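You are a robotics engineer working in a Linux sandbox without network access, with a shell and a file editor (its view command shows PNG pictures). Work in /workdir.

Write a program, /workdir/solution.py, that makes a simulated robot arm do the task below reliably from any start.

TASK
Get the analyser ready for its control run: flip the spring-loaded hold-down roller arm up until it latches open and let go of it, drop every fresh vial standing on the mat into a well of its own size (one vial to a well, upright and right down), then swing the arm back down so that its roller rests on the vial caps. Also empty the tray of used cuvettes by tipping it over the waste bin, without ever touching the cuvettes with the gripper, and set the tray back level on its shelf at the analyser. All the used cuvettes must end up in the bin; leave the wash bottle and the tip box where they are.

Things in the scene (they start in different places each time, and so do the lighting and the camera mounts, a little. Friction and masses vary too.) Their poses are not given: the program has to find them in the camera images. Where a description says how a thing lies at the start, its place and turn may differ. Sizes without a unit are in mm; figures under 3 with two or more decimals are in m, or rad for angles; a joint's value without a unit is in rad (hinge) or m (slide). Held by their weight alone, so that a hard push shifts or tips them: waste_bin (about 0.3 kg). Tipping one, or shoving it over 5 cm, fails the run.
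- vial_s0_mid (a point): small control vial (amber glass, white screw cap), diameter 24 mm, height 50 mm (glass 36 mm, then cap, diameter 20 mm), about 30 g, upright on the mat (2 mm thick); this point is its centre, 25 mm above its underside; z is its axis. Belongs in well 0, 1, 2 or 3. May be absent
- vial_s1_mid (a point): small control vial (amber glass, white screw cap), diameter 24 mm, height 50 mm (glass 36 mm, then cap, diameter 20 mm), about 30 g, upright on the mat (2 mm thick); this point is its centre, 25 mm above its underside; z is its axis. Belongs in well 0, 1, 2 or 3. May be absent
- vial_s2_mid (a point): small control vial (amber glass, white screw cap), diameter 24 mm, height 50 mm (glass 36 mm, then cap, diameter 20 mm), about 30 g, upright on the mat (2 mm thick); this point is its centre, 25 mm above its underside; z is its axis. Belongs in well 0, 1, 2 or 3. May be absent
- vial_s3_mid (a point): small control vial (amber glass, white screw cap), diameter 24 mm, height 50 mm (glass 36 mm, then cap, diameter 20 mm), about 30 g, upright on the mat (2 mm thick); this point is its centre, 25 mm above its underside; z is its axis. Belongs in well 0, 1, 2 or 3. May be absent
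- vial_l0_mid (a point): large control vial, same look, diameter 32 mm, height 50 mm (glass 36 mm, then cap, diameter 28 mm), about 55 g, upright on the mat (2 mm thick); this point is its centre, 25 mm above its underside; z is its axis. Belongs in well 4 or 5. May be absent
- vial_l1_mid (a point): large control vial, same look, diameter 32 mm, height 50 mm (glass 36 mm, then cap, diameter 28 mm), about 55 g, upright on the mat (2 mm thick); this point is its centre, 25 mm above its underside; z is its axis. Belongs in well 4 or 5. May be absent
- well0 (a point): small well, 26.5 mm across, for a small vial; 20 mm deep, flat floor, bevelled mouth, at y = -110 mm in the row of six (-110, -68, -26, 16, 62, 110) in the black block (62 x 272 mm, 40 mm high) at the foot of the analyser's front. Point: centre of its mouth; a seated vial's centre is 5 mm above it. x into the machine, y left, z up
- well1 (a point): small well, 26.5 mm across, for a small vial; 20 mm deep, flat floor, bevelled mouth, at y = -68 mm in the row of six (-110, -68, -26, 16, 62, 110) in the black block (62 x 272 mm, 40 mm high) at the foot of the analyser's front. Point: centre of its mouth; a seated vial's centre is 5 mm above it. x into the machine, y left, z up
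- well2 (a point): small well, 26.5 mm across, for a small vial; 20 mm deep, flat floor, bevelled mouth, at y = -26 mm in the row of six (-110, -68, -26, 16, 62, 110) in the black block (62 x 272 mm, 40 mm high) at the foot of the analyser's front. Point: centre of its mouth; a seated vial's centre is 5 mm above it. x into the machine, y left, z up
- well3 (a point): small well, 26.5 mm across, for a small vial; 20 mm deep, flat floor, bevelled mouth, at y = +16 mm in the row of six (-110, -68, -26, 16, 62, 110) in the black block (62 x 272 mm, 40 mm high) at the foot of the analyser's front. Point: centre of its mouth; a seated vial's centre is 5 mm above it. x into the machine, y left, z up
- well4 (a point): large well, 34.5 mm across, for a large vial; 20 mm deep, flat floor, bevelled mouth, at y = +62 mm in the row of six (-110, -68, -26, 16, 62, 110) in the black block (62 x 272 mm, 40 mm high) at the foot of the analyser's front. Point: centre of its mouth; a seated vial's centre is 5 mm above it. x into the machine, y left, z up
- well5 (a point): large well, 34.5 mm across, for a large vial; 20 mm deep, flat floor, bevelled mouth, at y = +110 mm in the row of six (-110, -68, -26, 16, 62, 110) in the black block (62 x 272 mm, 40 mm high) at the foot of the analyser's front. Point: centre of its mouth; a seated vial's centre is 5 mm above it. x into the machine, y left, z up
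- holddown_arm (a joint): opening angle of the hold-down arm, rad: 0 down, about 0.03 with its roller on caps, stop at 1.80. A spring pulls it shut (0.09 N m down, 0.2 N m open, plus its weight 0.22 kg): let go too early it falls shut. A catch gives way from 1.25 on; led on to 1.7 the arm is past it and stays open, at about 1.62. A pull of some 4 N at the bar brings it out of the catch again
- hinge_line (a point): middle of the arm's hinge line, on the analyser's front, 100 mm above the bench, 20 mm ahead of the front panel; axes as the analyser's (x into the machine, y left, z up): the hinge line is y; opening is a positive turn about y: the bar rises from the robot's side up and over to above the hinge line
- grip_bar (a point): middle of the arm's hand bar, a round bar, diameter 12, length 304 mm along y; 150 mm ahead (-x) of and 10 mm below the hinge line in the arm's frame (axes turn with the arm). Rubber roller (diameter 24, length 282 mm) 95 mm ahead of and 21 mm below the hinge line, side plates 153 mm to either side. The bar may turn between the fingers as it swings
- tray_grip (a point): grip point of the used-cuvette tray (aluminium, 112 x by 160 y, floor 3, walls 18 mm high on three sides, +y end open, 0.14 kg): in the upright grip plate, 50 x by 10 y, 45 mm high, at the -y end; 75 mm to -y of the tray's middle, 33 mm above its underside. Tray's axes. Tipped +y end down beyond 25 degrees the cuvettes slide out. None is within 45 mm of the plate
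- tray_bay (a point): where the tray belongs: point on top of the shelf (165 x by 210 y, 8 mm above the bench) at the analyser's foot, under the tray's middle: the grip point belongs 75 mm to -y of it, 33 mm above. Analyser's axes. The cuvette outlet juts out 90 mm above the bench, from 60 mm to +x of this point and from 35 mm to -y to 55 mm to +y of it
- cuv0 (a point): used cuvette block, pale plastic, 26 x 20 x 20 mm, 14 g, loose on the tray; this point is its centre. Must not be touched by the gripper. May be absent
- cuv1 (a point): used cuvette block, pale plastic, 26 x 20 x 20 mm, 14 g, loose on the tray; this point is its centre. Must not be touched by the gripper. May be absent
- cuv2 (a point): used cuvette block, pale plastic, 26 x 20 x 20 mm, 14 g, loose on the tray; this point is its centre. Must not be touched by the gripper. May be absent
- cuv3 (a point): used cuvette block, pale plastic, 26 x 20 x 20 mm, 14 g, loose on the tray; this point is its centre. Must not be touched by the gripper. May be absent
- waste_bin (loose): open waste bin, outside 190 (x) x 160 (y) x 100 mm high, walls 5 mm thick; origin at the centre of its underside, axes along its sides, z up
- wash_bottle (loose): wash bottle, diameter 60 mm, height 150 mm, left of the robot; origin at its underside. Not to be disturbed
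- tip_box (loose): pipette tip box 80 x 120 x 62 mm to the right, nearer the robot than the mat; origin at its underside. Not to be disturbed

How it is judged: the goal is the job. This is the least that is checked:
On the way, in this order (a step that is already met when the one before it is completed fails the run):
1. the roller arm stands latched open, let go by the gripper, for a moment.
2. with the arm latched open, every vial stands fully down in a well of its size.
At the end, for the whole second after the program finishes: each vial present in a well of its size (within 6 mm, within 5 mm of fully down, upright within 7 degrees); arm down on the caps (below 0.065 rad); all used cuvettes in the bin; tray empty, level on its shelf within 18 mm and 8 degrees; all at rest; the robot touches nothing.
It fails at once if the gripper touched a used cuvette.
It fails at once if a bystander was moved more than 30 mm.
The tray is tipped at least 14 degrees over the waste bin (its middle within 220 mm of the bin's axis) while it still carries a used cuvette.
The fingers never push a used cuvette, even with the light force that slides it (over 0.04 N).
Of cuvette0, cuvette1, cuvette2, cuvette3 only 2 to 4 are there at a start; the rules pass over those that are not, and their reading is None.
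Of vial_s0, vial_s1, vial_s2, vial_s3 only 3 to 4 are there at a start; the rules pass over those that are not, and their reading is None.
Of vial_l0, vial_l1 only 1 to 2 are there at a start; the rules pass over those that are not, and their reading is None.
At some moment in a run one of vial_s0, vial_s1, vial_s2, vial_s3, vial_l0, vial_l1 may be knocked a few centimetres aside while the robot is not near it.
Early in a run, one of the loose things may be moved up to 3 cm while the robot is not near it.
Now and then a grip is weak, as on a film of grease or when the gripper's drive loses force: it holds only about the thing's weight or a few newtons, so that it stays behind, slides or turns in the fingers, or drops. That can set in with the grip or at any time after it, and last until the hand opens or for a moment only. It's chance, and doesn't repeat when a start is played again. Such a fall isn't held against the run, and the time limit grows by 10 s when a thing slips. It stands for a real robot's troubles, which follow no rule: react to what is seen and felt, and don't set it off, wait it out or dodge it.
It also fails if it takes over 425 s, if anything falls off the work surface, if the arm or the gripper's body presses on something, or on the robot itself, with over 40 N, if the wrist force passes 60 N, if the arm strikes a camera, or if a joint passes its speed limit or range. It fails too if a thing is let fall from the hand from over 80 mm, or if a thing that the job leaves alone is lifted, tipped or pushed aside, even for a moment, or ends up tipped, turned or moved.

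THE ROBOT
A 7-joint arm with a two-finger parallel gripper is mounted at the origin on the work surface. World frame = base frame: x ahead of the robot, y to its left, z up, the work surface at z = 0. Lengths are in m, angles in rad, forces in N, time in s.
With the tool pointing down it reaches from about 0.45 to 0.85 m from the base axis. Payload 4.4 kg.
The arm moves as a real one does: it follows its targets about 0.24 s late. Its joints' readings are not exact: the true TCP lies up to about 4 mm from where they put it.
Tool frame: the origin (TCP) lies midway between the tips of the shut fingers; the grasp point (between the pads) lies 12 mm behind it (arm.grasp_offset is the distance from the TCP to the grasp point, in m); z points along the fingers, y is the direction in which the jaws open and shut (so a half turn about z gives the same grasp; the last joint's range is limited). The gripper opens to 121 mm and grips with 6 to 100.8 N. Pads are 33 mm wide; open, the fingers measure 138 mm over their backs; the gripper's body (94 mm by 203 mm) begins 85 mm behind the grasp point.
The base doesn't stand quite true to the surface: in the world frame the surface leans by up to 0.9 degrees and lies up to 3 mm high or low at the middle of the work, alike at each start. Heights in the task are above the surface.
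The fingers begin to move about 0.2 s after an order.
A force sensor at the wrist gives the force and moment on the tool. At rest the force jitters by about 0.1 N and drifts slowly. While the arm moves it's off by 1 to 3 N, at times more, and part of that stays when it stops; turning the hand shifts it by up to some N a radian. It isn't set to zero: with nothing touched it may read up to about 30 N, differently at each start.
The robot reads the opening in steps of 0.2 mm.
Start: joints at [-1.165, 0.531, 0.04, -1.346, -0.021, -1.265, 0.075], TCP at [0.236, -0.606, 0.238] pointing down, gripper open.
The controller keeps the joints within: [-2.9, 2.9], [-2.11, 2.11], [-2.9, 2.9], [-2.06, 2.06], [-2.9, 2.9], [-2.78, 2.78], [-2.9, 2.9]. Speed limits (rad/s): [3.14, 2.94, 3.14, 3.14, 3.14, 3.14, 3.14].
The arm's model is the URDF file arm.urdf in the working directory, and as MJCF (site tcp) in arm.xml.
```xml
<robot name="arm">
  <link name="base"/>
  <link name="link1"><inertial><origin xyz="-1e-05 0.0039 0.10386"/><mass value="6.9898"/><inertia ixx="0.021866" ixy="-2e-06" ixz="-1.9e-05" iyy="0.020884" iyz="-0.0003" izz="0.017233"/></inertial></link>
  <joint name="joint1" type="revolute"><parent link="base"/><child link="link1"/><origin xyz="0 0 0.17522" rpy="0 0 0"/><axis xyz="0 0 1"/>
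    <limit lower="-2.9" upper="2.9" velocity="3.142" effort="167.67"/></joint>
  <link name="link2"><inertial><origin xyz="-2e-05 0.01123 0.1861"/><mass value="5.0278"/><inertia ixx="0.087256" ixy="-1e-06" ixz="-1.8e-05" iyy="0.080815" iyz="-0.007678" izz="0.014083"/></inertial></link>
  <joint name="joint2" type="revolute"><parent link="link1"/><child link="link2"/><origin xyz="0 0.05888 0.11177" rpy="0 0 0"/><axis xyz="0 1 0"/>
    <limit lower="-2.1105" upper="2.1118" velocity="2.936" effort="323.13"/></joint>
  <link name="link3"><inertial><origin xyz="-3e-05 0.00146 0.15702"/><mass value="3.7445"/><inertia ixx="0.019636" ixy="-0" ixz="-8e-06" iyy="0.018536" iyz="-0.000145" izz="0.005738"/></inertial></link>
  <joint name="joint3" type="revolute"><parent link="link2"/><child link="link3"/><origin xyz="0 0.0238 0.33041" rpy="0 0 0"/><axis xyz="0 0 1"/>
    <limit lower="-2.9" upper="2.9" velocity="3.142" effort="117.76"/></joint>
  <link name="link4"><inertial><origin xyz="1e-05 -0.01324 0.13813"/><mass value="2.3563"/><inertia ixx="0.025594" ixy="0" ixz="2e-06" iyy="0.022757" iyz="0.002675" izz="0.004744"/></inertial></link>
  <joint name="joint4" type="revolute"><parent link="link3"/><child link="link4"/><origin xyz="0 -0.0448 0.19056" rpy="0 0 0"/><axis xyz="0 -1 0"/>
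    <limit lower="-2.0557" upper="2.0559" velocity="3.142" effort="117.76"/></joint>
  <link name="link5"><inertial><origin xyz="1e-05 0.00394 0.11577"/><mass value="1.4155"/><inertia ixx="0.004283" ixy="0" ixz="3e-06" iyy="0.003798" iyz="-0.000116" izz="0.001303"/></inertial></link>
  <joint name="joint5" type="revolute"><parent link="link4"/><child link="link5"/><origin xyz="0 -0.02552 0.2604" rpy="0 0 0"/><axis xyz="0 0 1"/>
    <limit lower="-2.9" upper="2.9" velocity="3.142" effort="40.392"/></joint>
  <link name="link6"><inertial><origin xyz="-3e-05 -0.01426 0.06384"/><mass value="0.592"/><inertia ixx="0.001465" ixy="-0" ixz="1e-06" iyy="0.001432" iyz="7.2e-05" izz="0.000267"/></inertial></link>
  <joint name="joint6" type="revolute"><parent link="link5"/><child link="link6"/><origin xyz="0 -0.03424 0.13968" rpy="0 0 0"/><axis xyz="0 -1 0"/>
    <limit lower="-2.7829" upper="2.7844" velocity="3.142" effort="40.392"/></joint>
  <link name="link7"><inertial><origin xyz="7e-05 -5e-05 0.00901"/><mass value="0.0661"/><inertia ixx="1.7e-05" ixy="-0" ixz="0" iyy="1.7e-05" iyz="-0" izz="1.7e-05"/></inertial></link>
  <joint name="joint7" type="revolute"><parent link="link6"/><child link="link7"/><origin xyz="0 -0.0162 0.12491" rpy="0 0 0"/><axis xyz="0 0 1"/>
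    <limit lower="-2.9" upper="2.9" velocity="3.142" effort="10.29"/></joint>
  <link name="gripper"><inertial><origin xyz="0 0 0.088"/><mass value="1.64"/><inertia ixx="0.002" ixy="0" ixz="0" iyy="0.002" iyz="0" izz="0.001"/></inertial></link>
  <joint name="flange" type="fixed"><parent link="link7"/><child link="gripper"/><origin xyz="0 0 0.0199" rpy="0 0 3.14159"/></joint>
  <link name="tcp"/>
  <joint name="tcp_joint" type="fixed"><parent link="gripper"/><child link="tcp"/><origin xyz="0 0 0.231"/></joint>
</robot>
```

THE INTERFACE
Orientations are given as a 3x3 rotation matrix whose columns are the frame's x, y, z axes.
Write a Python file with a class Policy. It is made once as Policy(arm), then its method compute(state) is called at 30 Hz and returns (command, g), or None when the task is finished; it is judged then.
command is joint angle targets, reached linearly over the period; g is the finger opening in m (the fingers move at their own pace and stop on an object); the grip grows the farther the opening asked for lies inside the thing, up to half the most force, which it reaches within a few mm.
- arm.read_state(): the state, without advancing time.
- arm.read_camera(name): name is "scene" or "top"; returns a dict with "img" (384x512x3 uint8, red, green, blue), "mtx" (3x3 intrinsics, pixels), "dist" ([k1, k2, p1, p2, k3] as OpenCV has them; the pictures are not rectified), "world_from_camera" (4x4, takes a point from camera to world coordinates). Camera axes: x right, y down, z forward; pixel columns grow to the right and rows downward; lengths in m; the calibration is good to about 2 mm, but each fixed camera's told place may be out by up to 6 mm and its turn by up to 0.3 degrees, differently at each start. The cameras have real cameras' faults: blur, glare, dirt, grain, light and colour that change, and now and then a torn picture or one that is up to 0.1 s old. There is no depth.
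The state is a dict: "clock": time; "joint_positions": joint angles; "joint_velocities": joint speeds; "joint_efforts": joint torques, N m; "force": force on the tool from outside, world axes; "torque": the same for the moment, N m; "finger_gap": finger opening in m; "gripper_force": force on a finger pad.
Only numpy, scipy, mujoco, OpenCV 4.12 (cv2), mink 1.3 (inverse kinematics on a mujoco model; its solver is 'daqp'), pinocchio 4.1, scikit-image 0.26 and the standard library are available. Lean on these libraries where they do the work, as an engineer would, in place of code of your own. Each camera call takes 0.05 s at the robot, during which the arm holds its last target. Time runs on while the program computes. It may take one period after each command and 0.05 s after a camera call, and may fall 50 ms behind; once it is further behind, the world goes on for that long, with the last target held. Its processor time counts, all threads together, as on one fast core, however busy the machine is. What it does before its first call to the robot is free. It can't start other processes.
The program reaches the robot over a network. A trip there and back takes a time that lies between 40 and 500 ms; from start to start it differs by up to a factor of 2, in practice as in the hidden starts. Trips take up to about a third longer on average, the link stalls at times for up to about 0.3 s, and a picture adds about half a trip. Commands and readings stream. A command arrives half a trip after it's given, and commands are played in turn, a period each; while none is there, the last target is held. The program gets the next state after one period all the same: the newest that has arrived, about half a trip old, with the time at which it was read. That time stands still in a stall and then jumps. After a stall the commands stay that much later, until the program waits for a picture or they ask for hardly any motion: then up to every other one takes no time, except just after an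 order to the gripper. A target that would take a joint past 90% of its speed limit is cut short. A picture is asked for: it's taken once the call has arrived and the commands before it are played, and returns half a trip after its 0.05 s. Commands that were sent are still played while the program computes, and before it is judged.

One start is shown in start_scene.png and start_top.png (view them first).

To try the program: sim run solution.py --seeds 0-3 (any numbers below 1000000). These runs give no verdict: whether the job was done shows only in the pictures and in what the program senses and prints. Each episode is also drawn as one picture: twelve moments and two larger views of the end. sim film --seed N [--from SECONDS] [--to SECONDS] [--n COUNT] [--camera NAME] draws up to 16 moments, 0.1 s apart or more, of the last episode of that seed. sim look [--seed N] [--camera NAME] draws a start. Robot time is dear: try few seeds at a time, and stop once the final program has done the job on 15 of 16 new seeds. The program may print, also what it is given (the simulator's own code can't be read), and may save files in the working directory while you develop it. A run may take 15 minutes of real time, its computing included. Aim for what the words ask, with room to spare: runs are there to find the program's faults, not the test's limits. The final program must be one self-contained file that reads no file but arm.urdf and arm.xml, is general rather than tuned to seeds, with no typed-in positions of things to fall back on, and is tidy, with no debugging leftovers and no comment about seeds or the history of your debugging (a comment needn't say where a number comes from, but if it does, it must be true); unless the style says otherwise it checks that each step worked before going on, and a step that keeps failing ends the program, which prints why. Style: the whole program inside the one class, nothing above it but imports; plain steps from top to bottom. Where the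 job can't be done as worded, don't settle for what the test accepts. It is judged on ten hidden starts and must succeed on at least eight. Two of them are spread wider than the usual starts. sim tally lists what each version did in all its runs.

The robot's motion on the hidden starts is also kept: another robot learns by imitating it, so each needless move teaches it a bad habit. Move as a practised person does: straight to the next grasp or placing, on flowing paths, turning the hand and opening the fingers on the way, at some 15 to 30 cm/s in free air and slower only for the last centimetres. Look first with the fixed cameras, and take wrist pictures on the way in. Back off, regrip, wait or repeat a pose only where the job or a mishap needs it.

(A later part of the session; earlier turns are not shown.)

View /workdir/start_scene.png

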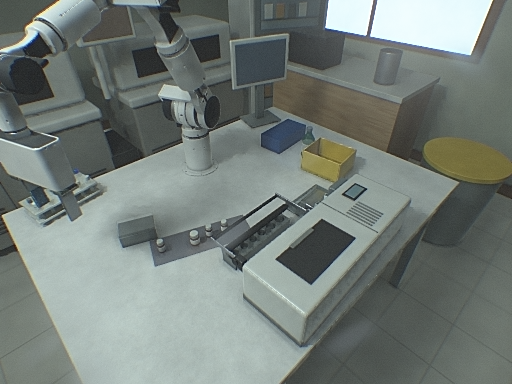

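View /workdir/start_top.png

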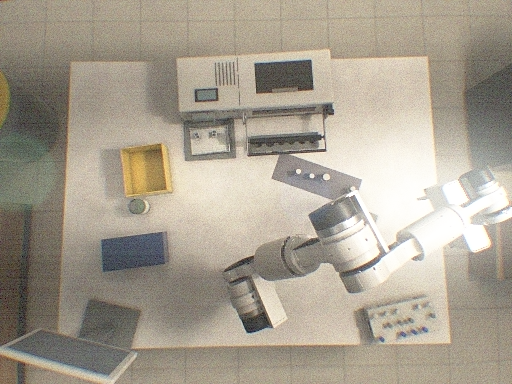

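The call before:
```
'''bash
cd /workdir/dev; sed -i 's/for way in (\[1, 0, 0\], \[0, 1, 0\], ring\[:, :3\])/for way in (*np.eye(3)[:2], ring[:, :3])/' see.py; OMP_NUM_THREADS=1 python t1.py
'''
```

   T [-203.  -19.] r 9.7 q 0.31 ro 0.43 w 0.70 [0.89 0.87 0.85 0.89] [1 1 1 1 1] [-1.19  6.42]
   T [-163.  -60.] r 15.1 q 0.31 ro 0.42 w 0.98 [0.79 0.76 0.71 0.69] [1 1 1 1 1] [1.19 5.89]
   T [-203.  -74.] r 14.3 q 0.30 ro 0.41 w 0.65 [0.78 0.8  0.99 1.2 ] [1 1 1 1 1] 
   T [-126.   76.] r 10.6 q 0.29 ro 0.50 w 0.74 [0.55 0.51 0.52 0.79] [1 0 0 0 0] 
   T [-155.  157.] r 9.7 q 0.29 ro 0.42 w 0.95 [0.94 0.94 0.94 0.94] [1 1 1 1 1] 
   T [-178. -118.] r 10.5 q 0.27 ro 0.36 w 1.02 [0.72 0.68 0.61 0.59] [1 1 1 1 1] 
   T [-217. -122.] r 8.9 q 0.27 ro 0.30 w 0.59 [0.83 0.99 1.36 1.38] [1 1 1 1 1] 
   T [-248.  -10.] r 10.2 q 0.26 ro 0.33 w 0.52 [1.03 1.04 1.03 1.04] [1 1 1 1 1] 
   T [-156.   -3.] r 12.8 q 0.26 ro 0.60 w 1.09 [0.63 0.61 0.56 0.56] [1 1 1 1 1] 
   T [-156.  129.] r 9.5 q 0.26 ro 0.38 w 0.54 [0.97 0.97 0.98 0.98] [1 1 1 1 1] 
   T [-127.  104.] r 9.4 q 0.25 ro 0.27 w 0.39 [0.59 0.53 0.73 1.1 ] [1 0 0 0 0] 
   T [-126.   12.] r 9.7 q 0.25 ro 0.38 w 0.71 [0.64 0.58 0.48 0.84] [1 0 0 0 0] 
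   T [-252.  -54.] r 9.8 q 0.24 ro 0.33 w 0.53 [1.01 1.01 1.01 0.98] [1 1 1 1 1] [-7.51 -2.58]
   T [-187.   83.] r 9.8 q 0.19 ro 0.34 w 0.72 [0.68 0.64 0.61 0.63] [1 1 1 1 1] [ 4.66 -6.18]
   T [-137.  167.] r 13.9 q 0.19 ro 0.28 w 0.93 [1.03 1.03 1.03 1.04] [1 1 1 1 1] [ 1.15 -6.24]
   T [-190.   46.] r 9.5 q 0.13 ro 0.26 w 0.90 [1.01 1.03 1.05 1.05] [1 1 1 1 1] [ 5.05 -0.02]
SEED 3 True [ 629.86 -150.23   15.14] [0.99 0.97] t 0.48 0.93
   S [-202.   60.] r 9.5 q 0.89 ro 0.94 w 1.16 [0.42 0.38 0.34 0.34] [1 0 0 1 1] [ 0.94 -1.38]
   S [-202.  -44.] r 13.2 q 0.88 ro 0.95 w 1.12 [0.39 0.28 0.4  0.37] [1 0 0 1 1] [-0.63 -0.43]
   S [-162.  -24.] r 10.4 q 0.86 ro 0.82 w 0.60 [0.61 0.96 0.66 0.46] [1 1 1 0 0] 
   S [-203. -103.] r 9.8 q 0.83 ro 0.94 w 1.13 [0.34 0.27 0.48 0.43] [1 0 0 0 0] [-0.38 -0.12]
   S [-219. -155.] r 9.1 q 0.76 ro 0.82 w 1.13 [0.58 0.52 0.61 0.42] [1 1 1 1 1] [ 0.94 -0.82]
   S [-196.    6.] r 7.9 q 0.71 ro 0.88 w 1.17 [0.37 0.31 0.49 0.27] [1 0 0 1 1] [-2.23  0.19]
   S [-165.  -73.] r 9.5 q 0.61 ro 0.58 w 0.45 [1.05 1.25 1.02 0.6 ] [1 1 1 0 0] 
   S [-137.   22.] r 8.5 q 0.56 ro 0.62 w 0.97 [0.51 0.44 0.41 0.61] [1 0 0 0 1] 
   S [-136.   59.] r 8.0 q 0.54 ro 0.56 w 0.58 [0.65 0.64 0.57 0.51] [1 0 0 0 1] 
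   S [-196. -139.] r 10.4 q 0.53 ro 0.55 w 0.65 [0.68 0.71 0.81 0.96] [1 1 1 1 1] 
   S [-185. -173.] r 9.9 q 0.51 ro 0.73 w 0.87 [0.52 0.63 0.68 0.73] [1 1 1 1 1] 
   S [-138.  176.] r 10.5 q 0.50 ro 0.63 w 1.11 [0.43 0.31 0.31 0.66] [1 0 0 0 1] 
   S [-137.  -27.] r 8.0 q 0.47 ro 0.51 w 0.90 [0.54 0.47 0.47 0.58] [1 0 0 0 1] [-0.67 -3.69]
   S [-164.  179.] r 9.0 q 0.45 ro 0.57 w 1.06 [0.93 0.95 0.67 0.33] [1 1 1 0 0] 
   S [-153.   91.] r 8.7 q 0.43 ro 0.61 w 0.75 [0.57 0.59 0.43 0.39] [1 1 0 0 0] 
   S [-138.  119.] r 9.2 q 0.42 ro 0.59 w 1.03 [0.37 0.33 0.31 0.48] [1 0 0 0 1] 
   S [-162.  123.] r 10.3 q 0.40 ro 0.48 w 0.98 [0.76 0.67 0.41 0.38] [1 1 1 0 0] [-3.42  2.56]
   S [-163.  -49.] r 8.9 q 0.38 ro 0.38 w 0.48 [1.12 1.2  0.8  0.61] [1 1 1 0 0] 
   S [-162.   43.] r 10.3 q 0.37 ro 0.47 w 0.55 [0.81 1.04 0.74 0.53] [1 1 1 0 0] 
< truncated lines 175-806 >
....  150.] r 9.5 q 0.41 ro 0.58 w 1.04 [0.37 0.27 0.2  0.13] [1 0 0 0 0] 
   S [-137.  -16.] r 11.7 q 0.40 ro 0.56 w 0.95 [0.58 0.4  0.28 0.41] [1 0 0 0 1] 
   S [-162.  154.] r 9.8 q 0.40 ro 0.51 w 1.03 [0.68 0.56 0.55 0.34] [1 1 1 1 0] 
   S [-137.   87.] r 9.7 q 0.40 ro 0.56 w 0.69 [0.64 0.55 0.34 0.2 ] [1 0 0 0 0] 
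   S [-161.   31.] r 9.6 q 0.38 ro 0.39 w 0.51 [0.95 0.92 0.97 0.62] [1 1 1 0 0] 
   S [-162.  -15.] r 9.6 q 0.38 ro 0.39 w 0.56 [1.14 1.3  1.29 0.68] [1 1 1 0 0] [-6.48  3.57]
   S [-136.    8.] r 9.2 q 0.37 ro 0.52 w 0.95 [0.61 0.41 0.28 0.23] [1 0 0 0 0] 
   S [-140.   72.] r 13.5 q 0.35 ro 0.53 w 0.85 [0.74 0.61 0.31 0.53] [1 0 0 0 0] 
   S [-164. -195.] r 10.2 q 0.35 ro 0.45 w 1.02 [1.   0.99 0.97 0.92] [1 1 1 1 1] 
   S [-192.  177.] r 14.1 q 0.35 ro 0.42 w 0.97 [0.61 0.81 0.67 0.56] [1 0 0 1 1] 
   S [-138.  122.] r 12.8 q 0.34 ro 0.44 w 0.60 [0.67 0.6  0.37 0.47] [1 0 0 0 0] 
   S [-191.    6.] r 13.9 q 0.33 ro 0.38 w 0.56 [0.59 0.66 0.81 0.94] [1 0 1 1 1] 
   S [-208. -186.] r 9.0 q 0.33 ro 0.45 w 0.98 [0.83 0.82 0.99 1.  ] [1 1 1 1 1] 
   S [-131.  209.] r 10.0 q 0.29 ro 0.43 w 0.96 [0.37 0.34 0.43 0.52] [1 0 0 0 1] 
   S [-198.   68.] r 10.3 q 0.27 ro 0.39 w 0.61 [0.99 0.65 0.52 0.87] [1 0 0 1 1] 
   S [-151.  209.] r 9.8 q 0.26 ro 0.38 w 0.96 [0.35 0.73 0.44 0.24] [1 1 1 0 0] 
   S [-191. -103.] r 13.4 q 0.25 ro 0.41 w 0.60 [0.7  1.11 1.14 1.03] [1 0 0 0 0] 
   S [-214.  126.] r 9.9 q 0.25 ro 0.34 w 1.00 [0.71 0.9  0.39 0.43] [1 1 1 0 0] [ 6.99 -2.91]
   S [-157.  121.] r 13.5 q 0.24 ro 0.34 w 0.48 [1.   1.17 0.85 0.59] [1 1 1 0 0] [-0.03 -2.28]
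   S [-162. -107.] r 9.8 q 0.19 ro 0.32 w 0.80 [0.98 1.04 1.06 1.25] [1 0 0 0 0] [0.47 7.44]
   S [-130. -176.] r 10.2 q 0.17 ro 0.41 w 0.99 [0.92 0.92 0.93 0.95] [1 1 1 1 1] [-4.53  3.28]
   T [-156.  -19.] r 8.4 q 0.46 ro 0.63 w 1.34 [0.73 0.7  0.67 0.66] [1 1 1 1 1] [ 6.48 -3.57]
   T [-156.  -36.] r 8.9 q 0.46 ro 0.58 w 1.23 [0.75 0.74 0.71 0.67] [1 1 1 1 1] 
   T [-128.  145.] r 8.8 q 0.44 ro 0.45 w 0.89 [0.59 0.59 0.55 0.57] [1 0 0 0 0] 
   T [-126.   60.] r 11.3 q 0.39 ro 0.39 w 0.88 [0.76 0.78 0.76 0.64] [1 0 0 0 0] 
   T [-374. -458.] r 10.0 q 0.37 ro 0.47 w 0.98 [0.98 0.98 0.98 0.97] [1 1 1 1 1] 
   T [-120.  166.] r 14.2 q 0.37 ro 0.42 w 0.99 [0.7  0.64 0.6  0.62] [1 1 1 1 1] 
   T [-124. -109.] r 13.9 q 0.36 ro 0.35 w 0.60 [0.82 0.77 0.77 0.87] [1 0 0 0 0] 
   T [-160.  -73.] r 12.8 q 0.36 ro 0.55 w 1.03 [0.82 0.77 0.76 0.74] [1 1 1 1 1] 
   T [-220.   27.] r 9.6 q 0.35 ro 0.41 w 0.62 [0.96 1.   1.02 1.01] [1 1 1 1 1] 
   T [-254. -151.] r 9.6 q 0.34 ro 0.45 w 0.95 [0.74 0.71 0.67 0.65] [1 1 1 0 0] 
   T [-157.   96.] r 8.8 q 0.33 ro 0.46 w 0.92 [1.01 1.02 1.02 1.01] [1 1 1 1 1] 
   T [-126.  114.] r 10.0 q 0.32 ro 0.32 w 0.56 [0.84 0.85 0.81 0.73] [1 0 0 0 0] 
   T [-141.  268.] r 9.2 q 0.32 ro 0.36 w 0.65 [1.01 1.12 1.29 1.42] [1 1 1 1 1] 
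   T [-157.   65.] r 9.2 q 0.32 ro 0.34 w 0.79 [1.03 1.05 1.1  1.16] [1 1 1 1 1] 
   T [-149.  191.] r 9.5 q 0.32 ro 0.44 w 0.92 [0.99 0.99 1.   1.02] [1 1 1 1 1] 
   T [-183.  124.] r 9.2 q 0.31 ro 0.46 w 0.71 [0.61 0.61 0.62 0.64] [1 1 1 1 1] [2.78 2.72]
   T [-224.   72.] r 9.4 q 0.30 ro 0.38 w 0.60 [1.02 1.03 1.04 1.03] [1 1 1 1 1] 
   T [-128.    5.] r 9.9 q 0.29 ro 0.43 w 0.88 [0.72 0.72 0.66 0.82] [1 0 0 0 0] 
   T [-128. -134.] r 9.6 q 0.29 ro 0.40 w 0.65 [0.68 0.67 0.62 0.67] [1 0 0 0 0] 
   T [-126.  104.] r 10.4 q 0.29 ro 0.36 w 0.76 [0.77 0.75 0.75 0.69] [1 0 0 0 0] 
   T [-174. -143.] r 10.0 q 0.28 ro 0.41 w 0.97 [0.76 0.74 0.69 0.65] [1 1 1 1 1] 
   T [-260. -121.] r 14.1 q 0.28 ro 0.34 w 0.59 [1.   1.   1.05 1.05] [1 0 0 0 0] 
   T [-124.  189.] r 13.8 q 0.28 ro 0.36 w 0.90 [0.89 0.9  0.9  0.88] [1 1 1 1 1] 
   T [-163. -115.] r 14.8 q 0.27 ro 0.38 w 0.84 [0.91 0.89 0.85 0.82] [1 1 1 1 1] [-0.47 -7.44]
   T [-188.   72.] r 9.2 q 0.27 ro 0.34 w 0.89 [0.8  0.78 0.79 0.77] [1 1 1 1 1] 
   T [-221.  129.] r 9.9 q 0.27 ro 0.33 w 0.57 [1.06 1.06 1.08 1.08] [1 1 1 1 1] [-6.99  2.91]
   T [-128.  -44.] r 9.8 q 0.26 ro 0.36 w 0.73 [0.7  0.72 0.71 0.76] [1 0 0 0 0] 
   T [-261.  162.] r 9.8 q 0.25 ro 0.33 w 0.97 [0.97 0.97 0.98 0.99] [1 1 1 1 1] 
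   T [-206. -159.] r 8.9 q 0.23 ro 0.45 w 1.02 [0.67 0.63 0.52 0.51] [1 1 1 1 1] [ 3.44 -1.43]
   T [-157.  124.] r 10.3 q 0.23 ro 0.32 w 0.68 [1.05 1.05 1.06 1.08] [1 1 1 1 1] [0.03 2.28]
   T [-126. -179.] r 9.5 q 0.15 ro 0.27 w 0.95 [0.96 0.99 0.79 0.61] [1 0 0 0 0] [ 4.53 -3.28]
SEED 14 True [ 633.27 -276.64  -13.69] [0.94 0.95] t 0.55 1.17
   S [-219.  -52.] r 13.9 q 0.85 ro 0.94 w 1.16 [0.59 0.38 0.32 0.42] [1 1 0 0 1] [-0.65 -0.26]
   S [-219. -102.] r 9.9 q 0.82 ro 0.95 w 1.27 [0.61 0.38 0.21 0.3 ] [1 1 0 0 1] [-1.25 -0.4 ]
   S [-208.  -18.] r 10.5 q 0.79 ro 0.89 w 0.94 [0.28 0.39 0.52 0.55] [1 0 0 1 1] 
   S [-209.   32.] r 10.2 q 0.77 ro 0.86 w 0.94 [0.28 0.37 0.52 0.58] [1 0 0 1 1] 
   S [-231. -160.] r 14.4 q 0.70 ro 0.82 w 1.08 [0.65 0.51 0.83 0.44] [1 1 1 1 1] [-0.05 -0.87]
   S [-241.    0.] r 9.2 q 0.62 ro 0.71 w 1.06 [0.57 0.66 0.78 0.32] [1 1 1 1 0] [ 2.32 -1.33]
   S [-244.   54.] r 10.0 q 0.60 ro 0.71 w 1.06 [0.65 0.49 0.8  0.27] [1 1 1 1 0] [ 0.28 -0.89]
   S [-192. -172.] r 10.7 q 0.53 ro 0.78 w 0.95 [0.46 0.56 0.6  0.59] [1 1 1 1 1] 
   S [-137.  127.] r 8.0 q 0.51 ro 0.61 w 1.05 [0.33 0.22 0.2  0.29] [1 0 0 0 1] [-2.46 -2.77]
   S [-120.  203.] r 8.8 q 0.48 ro 0.41 w 0.94 [0.35 0.42 0.56 0.82] [1 1 1 1 1] 
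   S [-194.   98.] r 13.1 q 0.45 ro 0.42 w 0.50 [0.59 0.78 0.99 1.08] [1 0 1 1 1] 
   S [-138.  172.] r 10.0 q 0.43 ro 0.58 w 1.00 [0.38 0.18 0.28 0.59] [1 0 0 0 1] 
   S [-166.  173.] r 8.7 q 0.42 ro 0.58 w 0.98 [0.88 0.89 0.59 0.21] [1 1 1 0 0] 
   S [-166.  128.] r 10.2 q 0.40 ro 0.52 w 0.85 [0.66 0.61 0.71 0.32] [1 1 1 0 0] 
   S [-140.  -80.] r 10.3 q 0.39 ro 0.51 w 0.96 [0.41 0.48 0.36 0.67] [1 0 0 0 1] 
   S [-199.  126.] r 9.5 q 0.38 ro 0.52 w 1.01 [0.26 0.26 0.45 0.48] [1 0 0 1 1] 
   S [-139.    6.] r 9.5 q 0.37 ro 0.48 w 0.96 [0.51 0.49 0.4  0.71] [1 0 0 0 1] 
   S [-165.   97.] r 10.2 q 0.36 ro 0.38 w 0.46 [1.11 1.18 1.2  0.64] [1 1 1 0 0] 
   S [-250. -131.] r 14.1 q 0.36 ro 0.55 w 1.00 [0.74 0.79 0.63 0.68] [1 1 1 1 1] 
   S [-251. -116.] r 14.0 q 0.35 ro 0.55 w 1.01 [0.64 0.61 0.62 0.61] [1 1 1 1 0] [-6.02 -4.34]
   S [-166.  -94.] r 10.3 q 0.35 ro 0.47 w 0.62 [1.1  1.12 0.73 0.59] [1 1 1 0 0] [-2.28 -5.19]
   S [-246. -189.] r 13.3 q 0.34 ro 0.53 w 0.84 [0.65 0.65 0.71 0.81] [1 1 1 1 1] [-4.01  3.31]
   S [-141.  -38.] r 12.2 q 0.34 ro 0.47 w 0.95 [0.53 0.46 0.48 0.72] [1 0 0 0 1] 
   S [-166.   70.] r 9.9 q 0.32 ro 0.39 w 0.56 [1.07 1.   1.04 0.53] [1 1 1 0 0] [ 5.59 -2.  ]
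   S [-165.   51.] r 10.0 q 0.31 ro 0.42 w 0.68 [1.   1.03 0.82 0.57] [1 1 1 0 0] [4.59 4.64]
   S [-273. -196.] r 9.0 q 0.31 ro 0.35 w 0.51 [1.1  1.67 1.33 1.51] [1 1 1 1 1] 
   S [-310. -189.] r 13.0 q 0.30 ro 0.39 w 0.61 [0.86 0.88 0.69 1.44] [1 1 1 1 1] 
   S [-165. -170.] r 10.7 q 0.30 ro 0.35 w 0.53 [1.06 1.04 0.95 1.72] [1 1 1 1 1] 
   S [-167.   -8.] r 9.3 q 0.29 ro 0.45 w 0.78 [0.97 1.02 0.77 0.56] [1 1 1 0 0] 
   S [-310. -156.] r 10.2 q 0.29 ro 0.30 w 0.64 [0.79 0.83 0.76 1.39] [1 1 1 1 1] 
   S [-138.   71.] r 8.8 q 0.28 ro 0.49 w 0.98 [0.4  0.35 0.33 0.44] [1 0 0 0 1] 
   S [-200.   77.] r 10.1 q 0.28 ro 0.44 w 0.58 [0.56 0.52 0.91 0.92] [1 0 0 1 1] 
   S [-140.  -95.] r 10.1 q 0.28 ro 0.51 w 0.96 [0.44 0.48 0.35 0.55] [1 0 0 0 1] [-4.1  -1.26]
   S [-137.   98.] r 7.9 q 0.28 ro 0.48 w 0.94 [0.36 0.28 0.26 0.38] [1 0 0 0 1] 
   S [-136.   19.] r 8.0 q 0.28 ro 0.45 w 0.99 [0.45 0.47 0.44 0.81] [1 0 0 0 1] [-0.59 -0.97]
   S [-142.  -15.] r 13.0 q 0.28 ro 0.42 w 0.94 [0.55 0.48 0.36 0.6 ] [1 0 0 0 1] 
   S [-199.   57.] r 8.9 q 0.28 ro 0.39 w 0.57 [0.57 0.55 0.92 0.94] [1 0 0 1 1] 
   S [-285. -121.] r 13.4 q 0.28 ro 0.32 w 0.51 [1.14 1.69 1.82 1.65] [1 1 1 1 1] 
   S [-281. -140.] r 10.5 q 0.28 ro 0.32 w 0.53 [1.   1.65 2.31 2.41] [1 1 1 1 1] 
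   S [-222.  125.] r 9.6 q 0.27 ro 0.39 w 1.00 [0.65 0.57 0.27 0.36] [1 1 1 0 1] 
   S [-195.  178.] r 9.2 q 0.27 ro 0.48 w 0.77 [0.28 0.85 1.04 1.07] [1 0 0 1 1] 
   S [-313. -136.] r 13.2 q 0.27 ro 0.29 w 0.64 [0.84 0.86 0.78 1.41] [1 1 1 1 1] [ 1.47 -4.33]
   S [-344. -225.] r 9.4 q 0.26 ro 0.31 w 0.91 [0.95 0.99 1.01 1.06] [1 1 1 1 1] 
   S [-166.  -40.] r 9.8 q 0.26 ro 0.38 w 0.69 [1.15 1.23 0.72 0.55] [1 1 1 0 0] 
   S [-152.  204.] r 9.4 q 0.26 ro 0.40 w 0.93 [0.51 0.5  0.28 0.33] [1 1 0 0 0] 
   S [-138.  145.] r 8.9 q 0.26 ro 0.44 w 0.92 [0.36 0.24 0.18 0.26] [1 0 0 0 1] 
   S [-250.  -68.] r 9.9 q 0.24 ro 0.39 w 1.05 [0.56 0.54 0.57 0.55] [1 1 1 1 1] [-0.5  -4.12]
   S [-273. -456.] r 9.3 q 0.13 ro 0.30 w 0.84 [1.02 1.02 1.03 1.06] [1 1 1 1 1] [-2.55  3.07]
   T [-126. -145.] r 14.5 q 0.46 ro 0.65 w 0.93 [0.58 0.54 0.55 0.58] [1 0 0 0 0] 
   T [-135.   -4.] r 8.7 q 0.46 ro 0.62 w 0.73 [0.79 0.79 0.78 0.84] [1 0 0 0 0] 
   T [-168.    8.] r 10.1 q 0.45 ro 0.55 w 1.13 [0.81 0.77 0.72 0.68] [1 1 1 1 1] 
   T [-134.  106.] r 8.4 q 0.44 ro 0.63 w 0.68 [0.71 0.77 0.87 0.96] [1 0 0 0 1] [-2.38 -1.18]
   T [-126.  165.] r 13.8 q 0.43 ro 0.53 w 1.04 [0.76 0.75 0.74 0.74] [1 1 1 1 1] 
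   T [-334. -409.] r 10.4 q 0.40 ro 0.46 w 0.91 [0.94 0.95 0.96 0.96] [1 1 1 1 1] 
   T [-158. -147.] r 10.6 q 0.40 ro 0.62 w 1.01 [0.8  0.76 0.7  0.66] [1 1 1 1 1] 
   T [-303. -392.] r 10.4 q 0.37 ro 0.51 w 0.94 [1.02 1.02 1.03 1.03] [1 1 1 1 1] 
   T [-118.  265.] r 9.7 q 0.36 ro 0.25 w 0.92 [0.5  0.46 0.52 0.61] [1 1 1 1 1] 
   T [-171.   72.] r 10.4 q 0.36 ro 0.50 w 1.14 [0.76 0.74 0.69 0.64] [1 1 1 1 1] [-5.59  2.  ]
   T [-159. -118.] r 11.2 q 0.35 ro 0.56 w 0.94 [0.86 0.83 0.79 0.76] [1 1 1 1 1] 
   T [-163.  -28.] r 12.6 q 0.35 ro 0.56 w 1.11 [0.82 0.81 0.79 0.75] [1 1 1 1 1] 
   T [-170.   46.] r 10.6 q 0.34 ro 0.51 w 1.16 [0.79 0.75 0.7  0.66] [1 1 1 1 1] [-4.59 -4.64]
   T [-193.  167.] r 8.2 q 0.34 ro 0.41 w 0.99 [0.87 0.86 0.85 0.84] [1 1 1 1 1] 
   T [-174.  137.] r 11.8 q 0.31 ro 0.52 w 1.07 [0.68 0.65 0.63 0.6 ] [1 1 1 1 1] 
   T [-166.  -54.] r 8.5 q 0.26 ro 0.58 w 1.17 [0.78 0.76 0.72 0.67] [1 1 1 1 1] 
   T [-173.  120.] r 12.2 q 0.25 ro 0.47 w 1.06 [0.73 0.7  0.67 0.64] [1 1 1 1 1] 
   T [-164.  -89.] r 8.9 q 0.24 ro 0.58 w 1.03 [0.8  0.78 0.75 0.69] [1 1 1 1 1] [2.28 5.19]
   T [-242. -193.] r 9.7 q 0.16 ro 0.27 w 0.93 [0.64 0.57 0.56 0.57] [1 1 1 1 1] [ 4.01 -3.31]
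SEED 15 True [ 652.53 -155.16  -72.79] [0.97 0.94] t 0.49 0.87
   S [-214.   83.] r 9.6 q 0.84 ro 0.93 w 1.17 [0.53 0.28 0.36 0.38] [1 1 0 0 1] [0.01 0.1 ]
   S [-217. -158.] r 10.4 q 0.80 ro 0.86 w 0.93 [0.39 0.55 0.59 0.59] [1 1 1 1 1] 
   S [-219. -103.] r 10.4 q 0.73 ro 0.84 w 0.84 [0.47 0.61 0.64 0.77] [1 1 1 0 0] 
   S [-204.    2.] r 12.7 q 0.73 ro 0.81 w 0.91 [0.33 0.31 0.62 0.6 ] [1 0 0 1 1] 
   S [-251. -139.] r 9.4 q 0.65 ro 0.69 w 1.01 [0.65 0.5  0.76 0.46] [1 1 1 1 1] [ 2.09 -0.06]
   S [-253.  -82.] r 7.9 q 0.53 ro 0.57 w 1.06 [0.52 0.51 0.73 0.46] [1 1 1 1 1] [ 2.22 -0.22]
   S [-240.   29.] r 13.3 q 0.50 ro 0.68 w 1.09 [0.57 0.56 0.76 0.27] [1 1 1 1 0] [ 1.09 -0.66]
   S [-165.  178.] r 9.8 q 0.48 ro 0.61 w 1.05 [0.92 0.89 0.55 0.22] [1 1 1 0 0] [-6.16  1.5 ]
   S [-138. -113.] r 8.0 q 0.46 ro 0.62 w 1.09 [0.54 0.66 0.75 0.5 ] [1 0 0 0 0] 
   S [-165.  139.] r 10.1 q 0.45 ro 0.61 w 1.10 [0.59 0.47 0.36 0.22] [1 1 1 0 0] 
   S [-138.  176.] r 10.2 q 0.45 ro 0.60 w 1.02 [0.36 0.2  0.24 0.49] [1 0 0 0 1] 
   S [-197.  141.] r 8.6 q 0.44 ro 0.63 w 0.99 [0.17 0.35 0.55 0.51] [1 0 0 1 1] 
   S [-138.  134.] r 8.8 q 0.40 ro 0.51 w 0.92 [0.29 0.26 0.19 0.19] [1 0 0 0 1] 
   S [-165.   28.] r 10.2 q 0.33 ro 0.48 w 0.84 [0.95 0.87 0.67 0.49] [1 1 1 0 0] [-3.02 -4.25]
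   S [-196.   46.] r 10.3 q 0.30 ro 0.54 w 0.56 [0.41 0.68 0.97 0.9 ] [1 0 0 1 1] 
   S [-251.    2.] r 10.5 q 0.30 ro 0.41 w 1.00 [0.54 0.52 0.53 0.56] [1 1 1 1 1] 
   S [-162. -106.] r 14.2 q 0.29 ro 0.40 w 0.78 [1.09 1.37 1.05 1.31] [1 0 0 0 0] 
   S [-138.   45.] r 9.7 q 0.29 ro 0.41 w 0.91 [0.59 0.52 0.43 0.37] [1 0 0 0 1] 
   S [-203.  113.] r 14.0 q 0.27 ro 0.48 w 0.57 [0.54 0.52 0.87 0.86] [1 0 0 1 1] 
   S [-162.   -7.] r 13.9 q 0.27 ro 0.41 w 0.91 [0.9  0.9  0.65 0.45] [1 1 1 0 0] 
   S [-176.  212.] r 9.4 q 0.26 ro 0.35 w 0.92 [0.47 0.66 1.07 0.6 ] [1 1 1 1 0] 
   S [-196.  -75.] r 13.2 q 0.26 ro 0.42 w 0.58 [0.57 0.83 0.97 0.99] [1 0 1 1 1] 
   S [-265. -116.] r 9.8 q 0.25 ro 0.33 w 1.00 [0.63 0.62 0.47 0.59] [1 1 1 1 1] 
   S [-162.   93.] r 13.8 q 0.22 ro 0.42 w 0.55 [0.89 0.89 0.56 0.41] [1 1 1 0 0] [-3.11  3.25]
   S [-162.  -73.] r 14.4 q 0.22 ro 0.38 w 0.86 [0.91 1.4  0.63 0.45] [1 1 1 0 0] [-1.24  7.29]
   S [-161.  -36.] r 14.6 q 0.21 ro 0.43 w 0.96 [0.86 1.03 0.61 0.43] [1 1 1 0 0] [-4.89 -4.13]
   S [-271. -168.] r 9.9 q 0.20 ro 0.34 w 0.98 [0.51 0.53 0.65 0.78] [1 1 1 1 1] [-2.05  4.69]
   T [-123.  296.] r 6.6 q 0.50 ro 0.46 w 0.88 [0.47 0.48 0.53 0.6 ] [1 1 1 1 1] 
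   T [-127.  -85.] r 8.7 q 0.47 ro 0.51 w 0.52 [0.84 0.78 0.82 1.21] [1 0 0 0 0] 
   T [-124. -109.] r 9.4 q 0.47 ro 0.49 w 0.51 [0.86 0.91 0.82 0.73] [1 0 0 0 0] 
   T [-125. -144.] r 10.7 q 0.47 ro 0.61 w 0.94 [0.57 0.52 0.44 0.47] [1 0 0 0 0] 
   T [-126.  107.] r 10.5 q 0.46 ro 0.56 w 0.53 [0.66 0.62 0.66 0.9 ] [1 0 0 0 0] 
   T [-123.  233.] r 11.0 q 0.46 ro 0.52 w 0.91 [0.58 0.51 0.58 0.61] [1 1 1 1 1] 
   T [-124.  145.] r 10.3 q 0.45 ro 0.38 w 0.59 [0.7  0.66 0.63 0.67] [1 0 0 0 0] 
   T [-156.  142.] r 9.5 q 0.42 ro 0.56 w 0.99 [0.62 0.58 0.57 0.57] [1 1 1 1 1] 
   T [-126.   58.] r 10.5 q 0.42 ro 0.42 w 0.49 [0.69 0.69 0.72 1.  ] [1 0 0 0 0] 
   T [-156.  130.] r 10.6 q 0.41 ro 0.56 w 0.99 [0.66 0.61 0.58 0.58] [1 1 1 1 1] 
   T [-128.  -26.] r 12.2 q 0.36 ro 0.54 w 0.46 [0.86 1.02 1.59 1.81] [1 0 0 0 1] 
   T [-159.   89.] r 13.3 q 0.32 ro 0.53 w 1.02 [0.63 0.59 0.53 0.53] [1 1 1 1 1] [ 3.11 -3.25]
   T [-256.  -56.] r 9.9 q 0.30 ro 0.26 w 0.54 [0.93 0.93 0.95 0.97] [1 1 1 1 1] 
   T [-304.   28.] r 9.6 q 0.29 ro 0.32 w 1.00 [0.98 0.98 0.98 0.98] [1 1 1 1 1] 
   T [-158.  119.] r 12.2 q 0.29 ro 0.54 w 0.99 [0.58 0.58 0.57 0.56] [1 1 1 1 1] 
   T [-162.   32.] r 16.0 q 0.29 ro 0.40 w 1.01 [0.78 0.67 0.56 0.5 ] [1 1 1 1 1] [3.02 4.25]
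   T [-213.  180.] r 9.8 q 0.28 ro 0.41 w 1.04 [0.91 0.91 0.9  0.89] [1 1 1 1 1] 
   T [-188. -129.] r 9.5 q 0.28 ro 0.36 w 0.97 [0.67 0.64 0.6  0.57] [1 1 1 1 1] 
   T [-240.   64.] r 13.7 q 0.27 ro 0.34 w 0.54 [0.89 0.89 0.91 0.93] [1 1 1 1 1] 
   T [-159.  176.] r 13.7 q 0.27 ro 0.41 w 0.97 [0.91 0.9  0.84 0.81] [1 1 1 1 1] [ 6.16 -1.5 ]
   T [-127.   15.] r 9.4 q 0.25 ro 0.39 w 0.47 [0.77 0.73 0.93 1.42] [1 0 0 0 0] 
   T [-173.   -8.] r 9.8 q 0.25 ro 0.31 w 0.99 [0.61 0.57 0.51 0.51] [1 1 1 1 1] 
   T [-298.   84.] r 10.0 q 0.25 ro 0.32 w 0.99 [0.99 0.99 0.99 0.99] [1 1 1 1 1] 
   T [-293.  125.] r 9.8 q 0.25 ro 0.34 w 1.03 [0.99 0.99 1.   1.  ] [1 1 1 1 1] 
   T [-156.  -32.] r 10.0 q 0.19 ro 0.32 w 1.01 [1. 1. 1. 1.] [1 1 1 1 1] [4.89 4.13]
   T [-160.  -80.] r 13.6 q 0.15 ro 0.35 w 0.97 [1.02 1.02 1.   0.99] [1 1 1 1 1] [ 1.24 -7.29]
[ 0.28 -0.45] [1.7  1.45]
```

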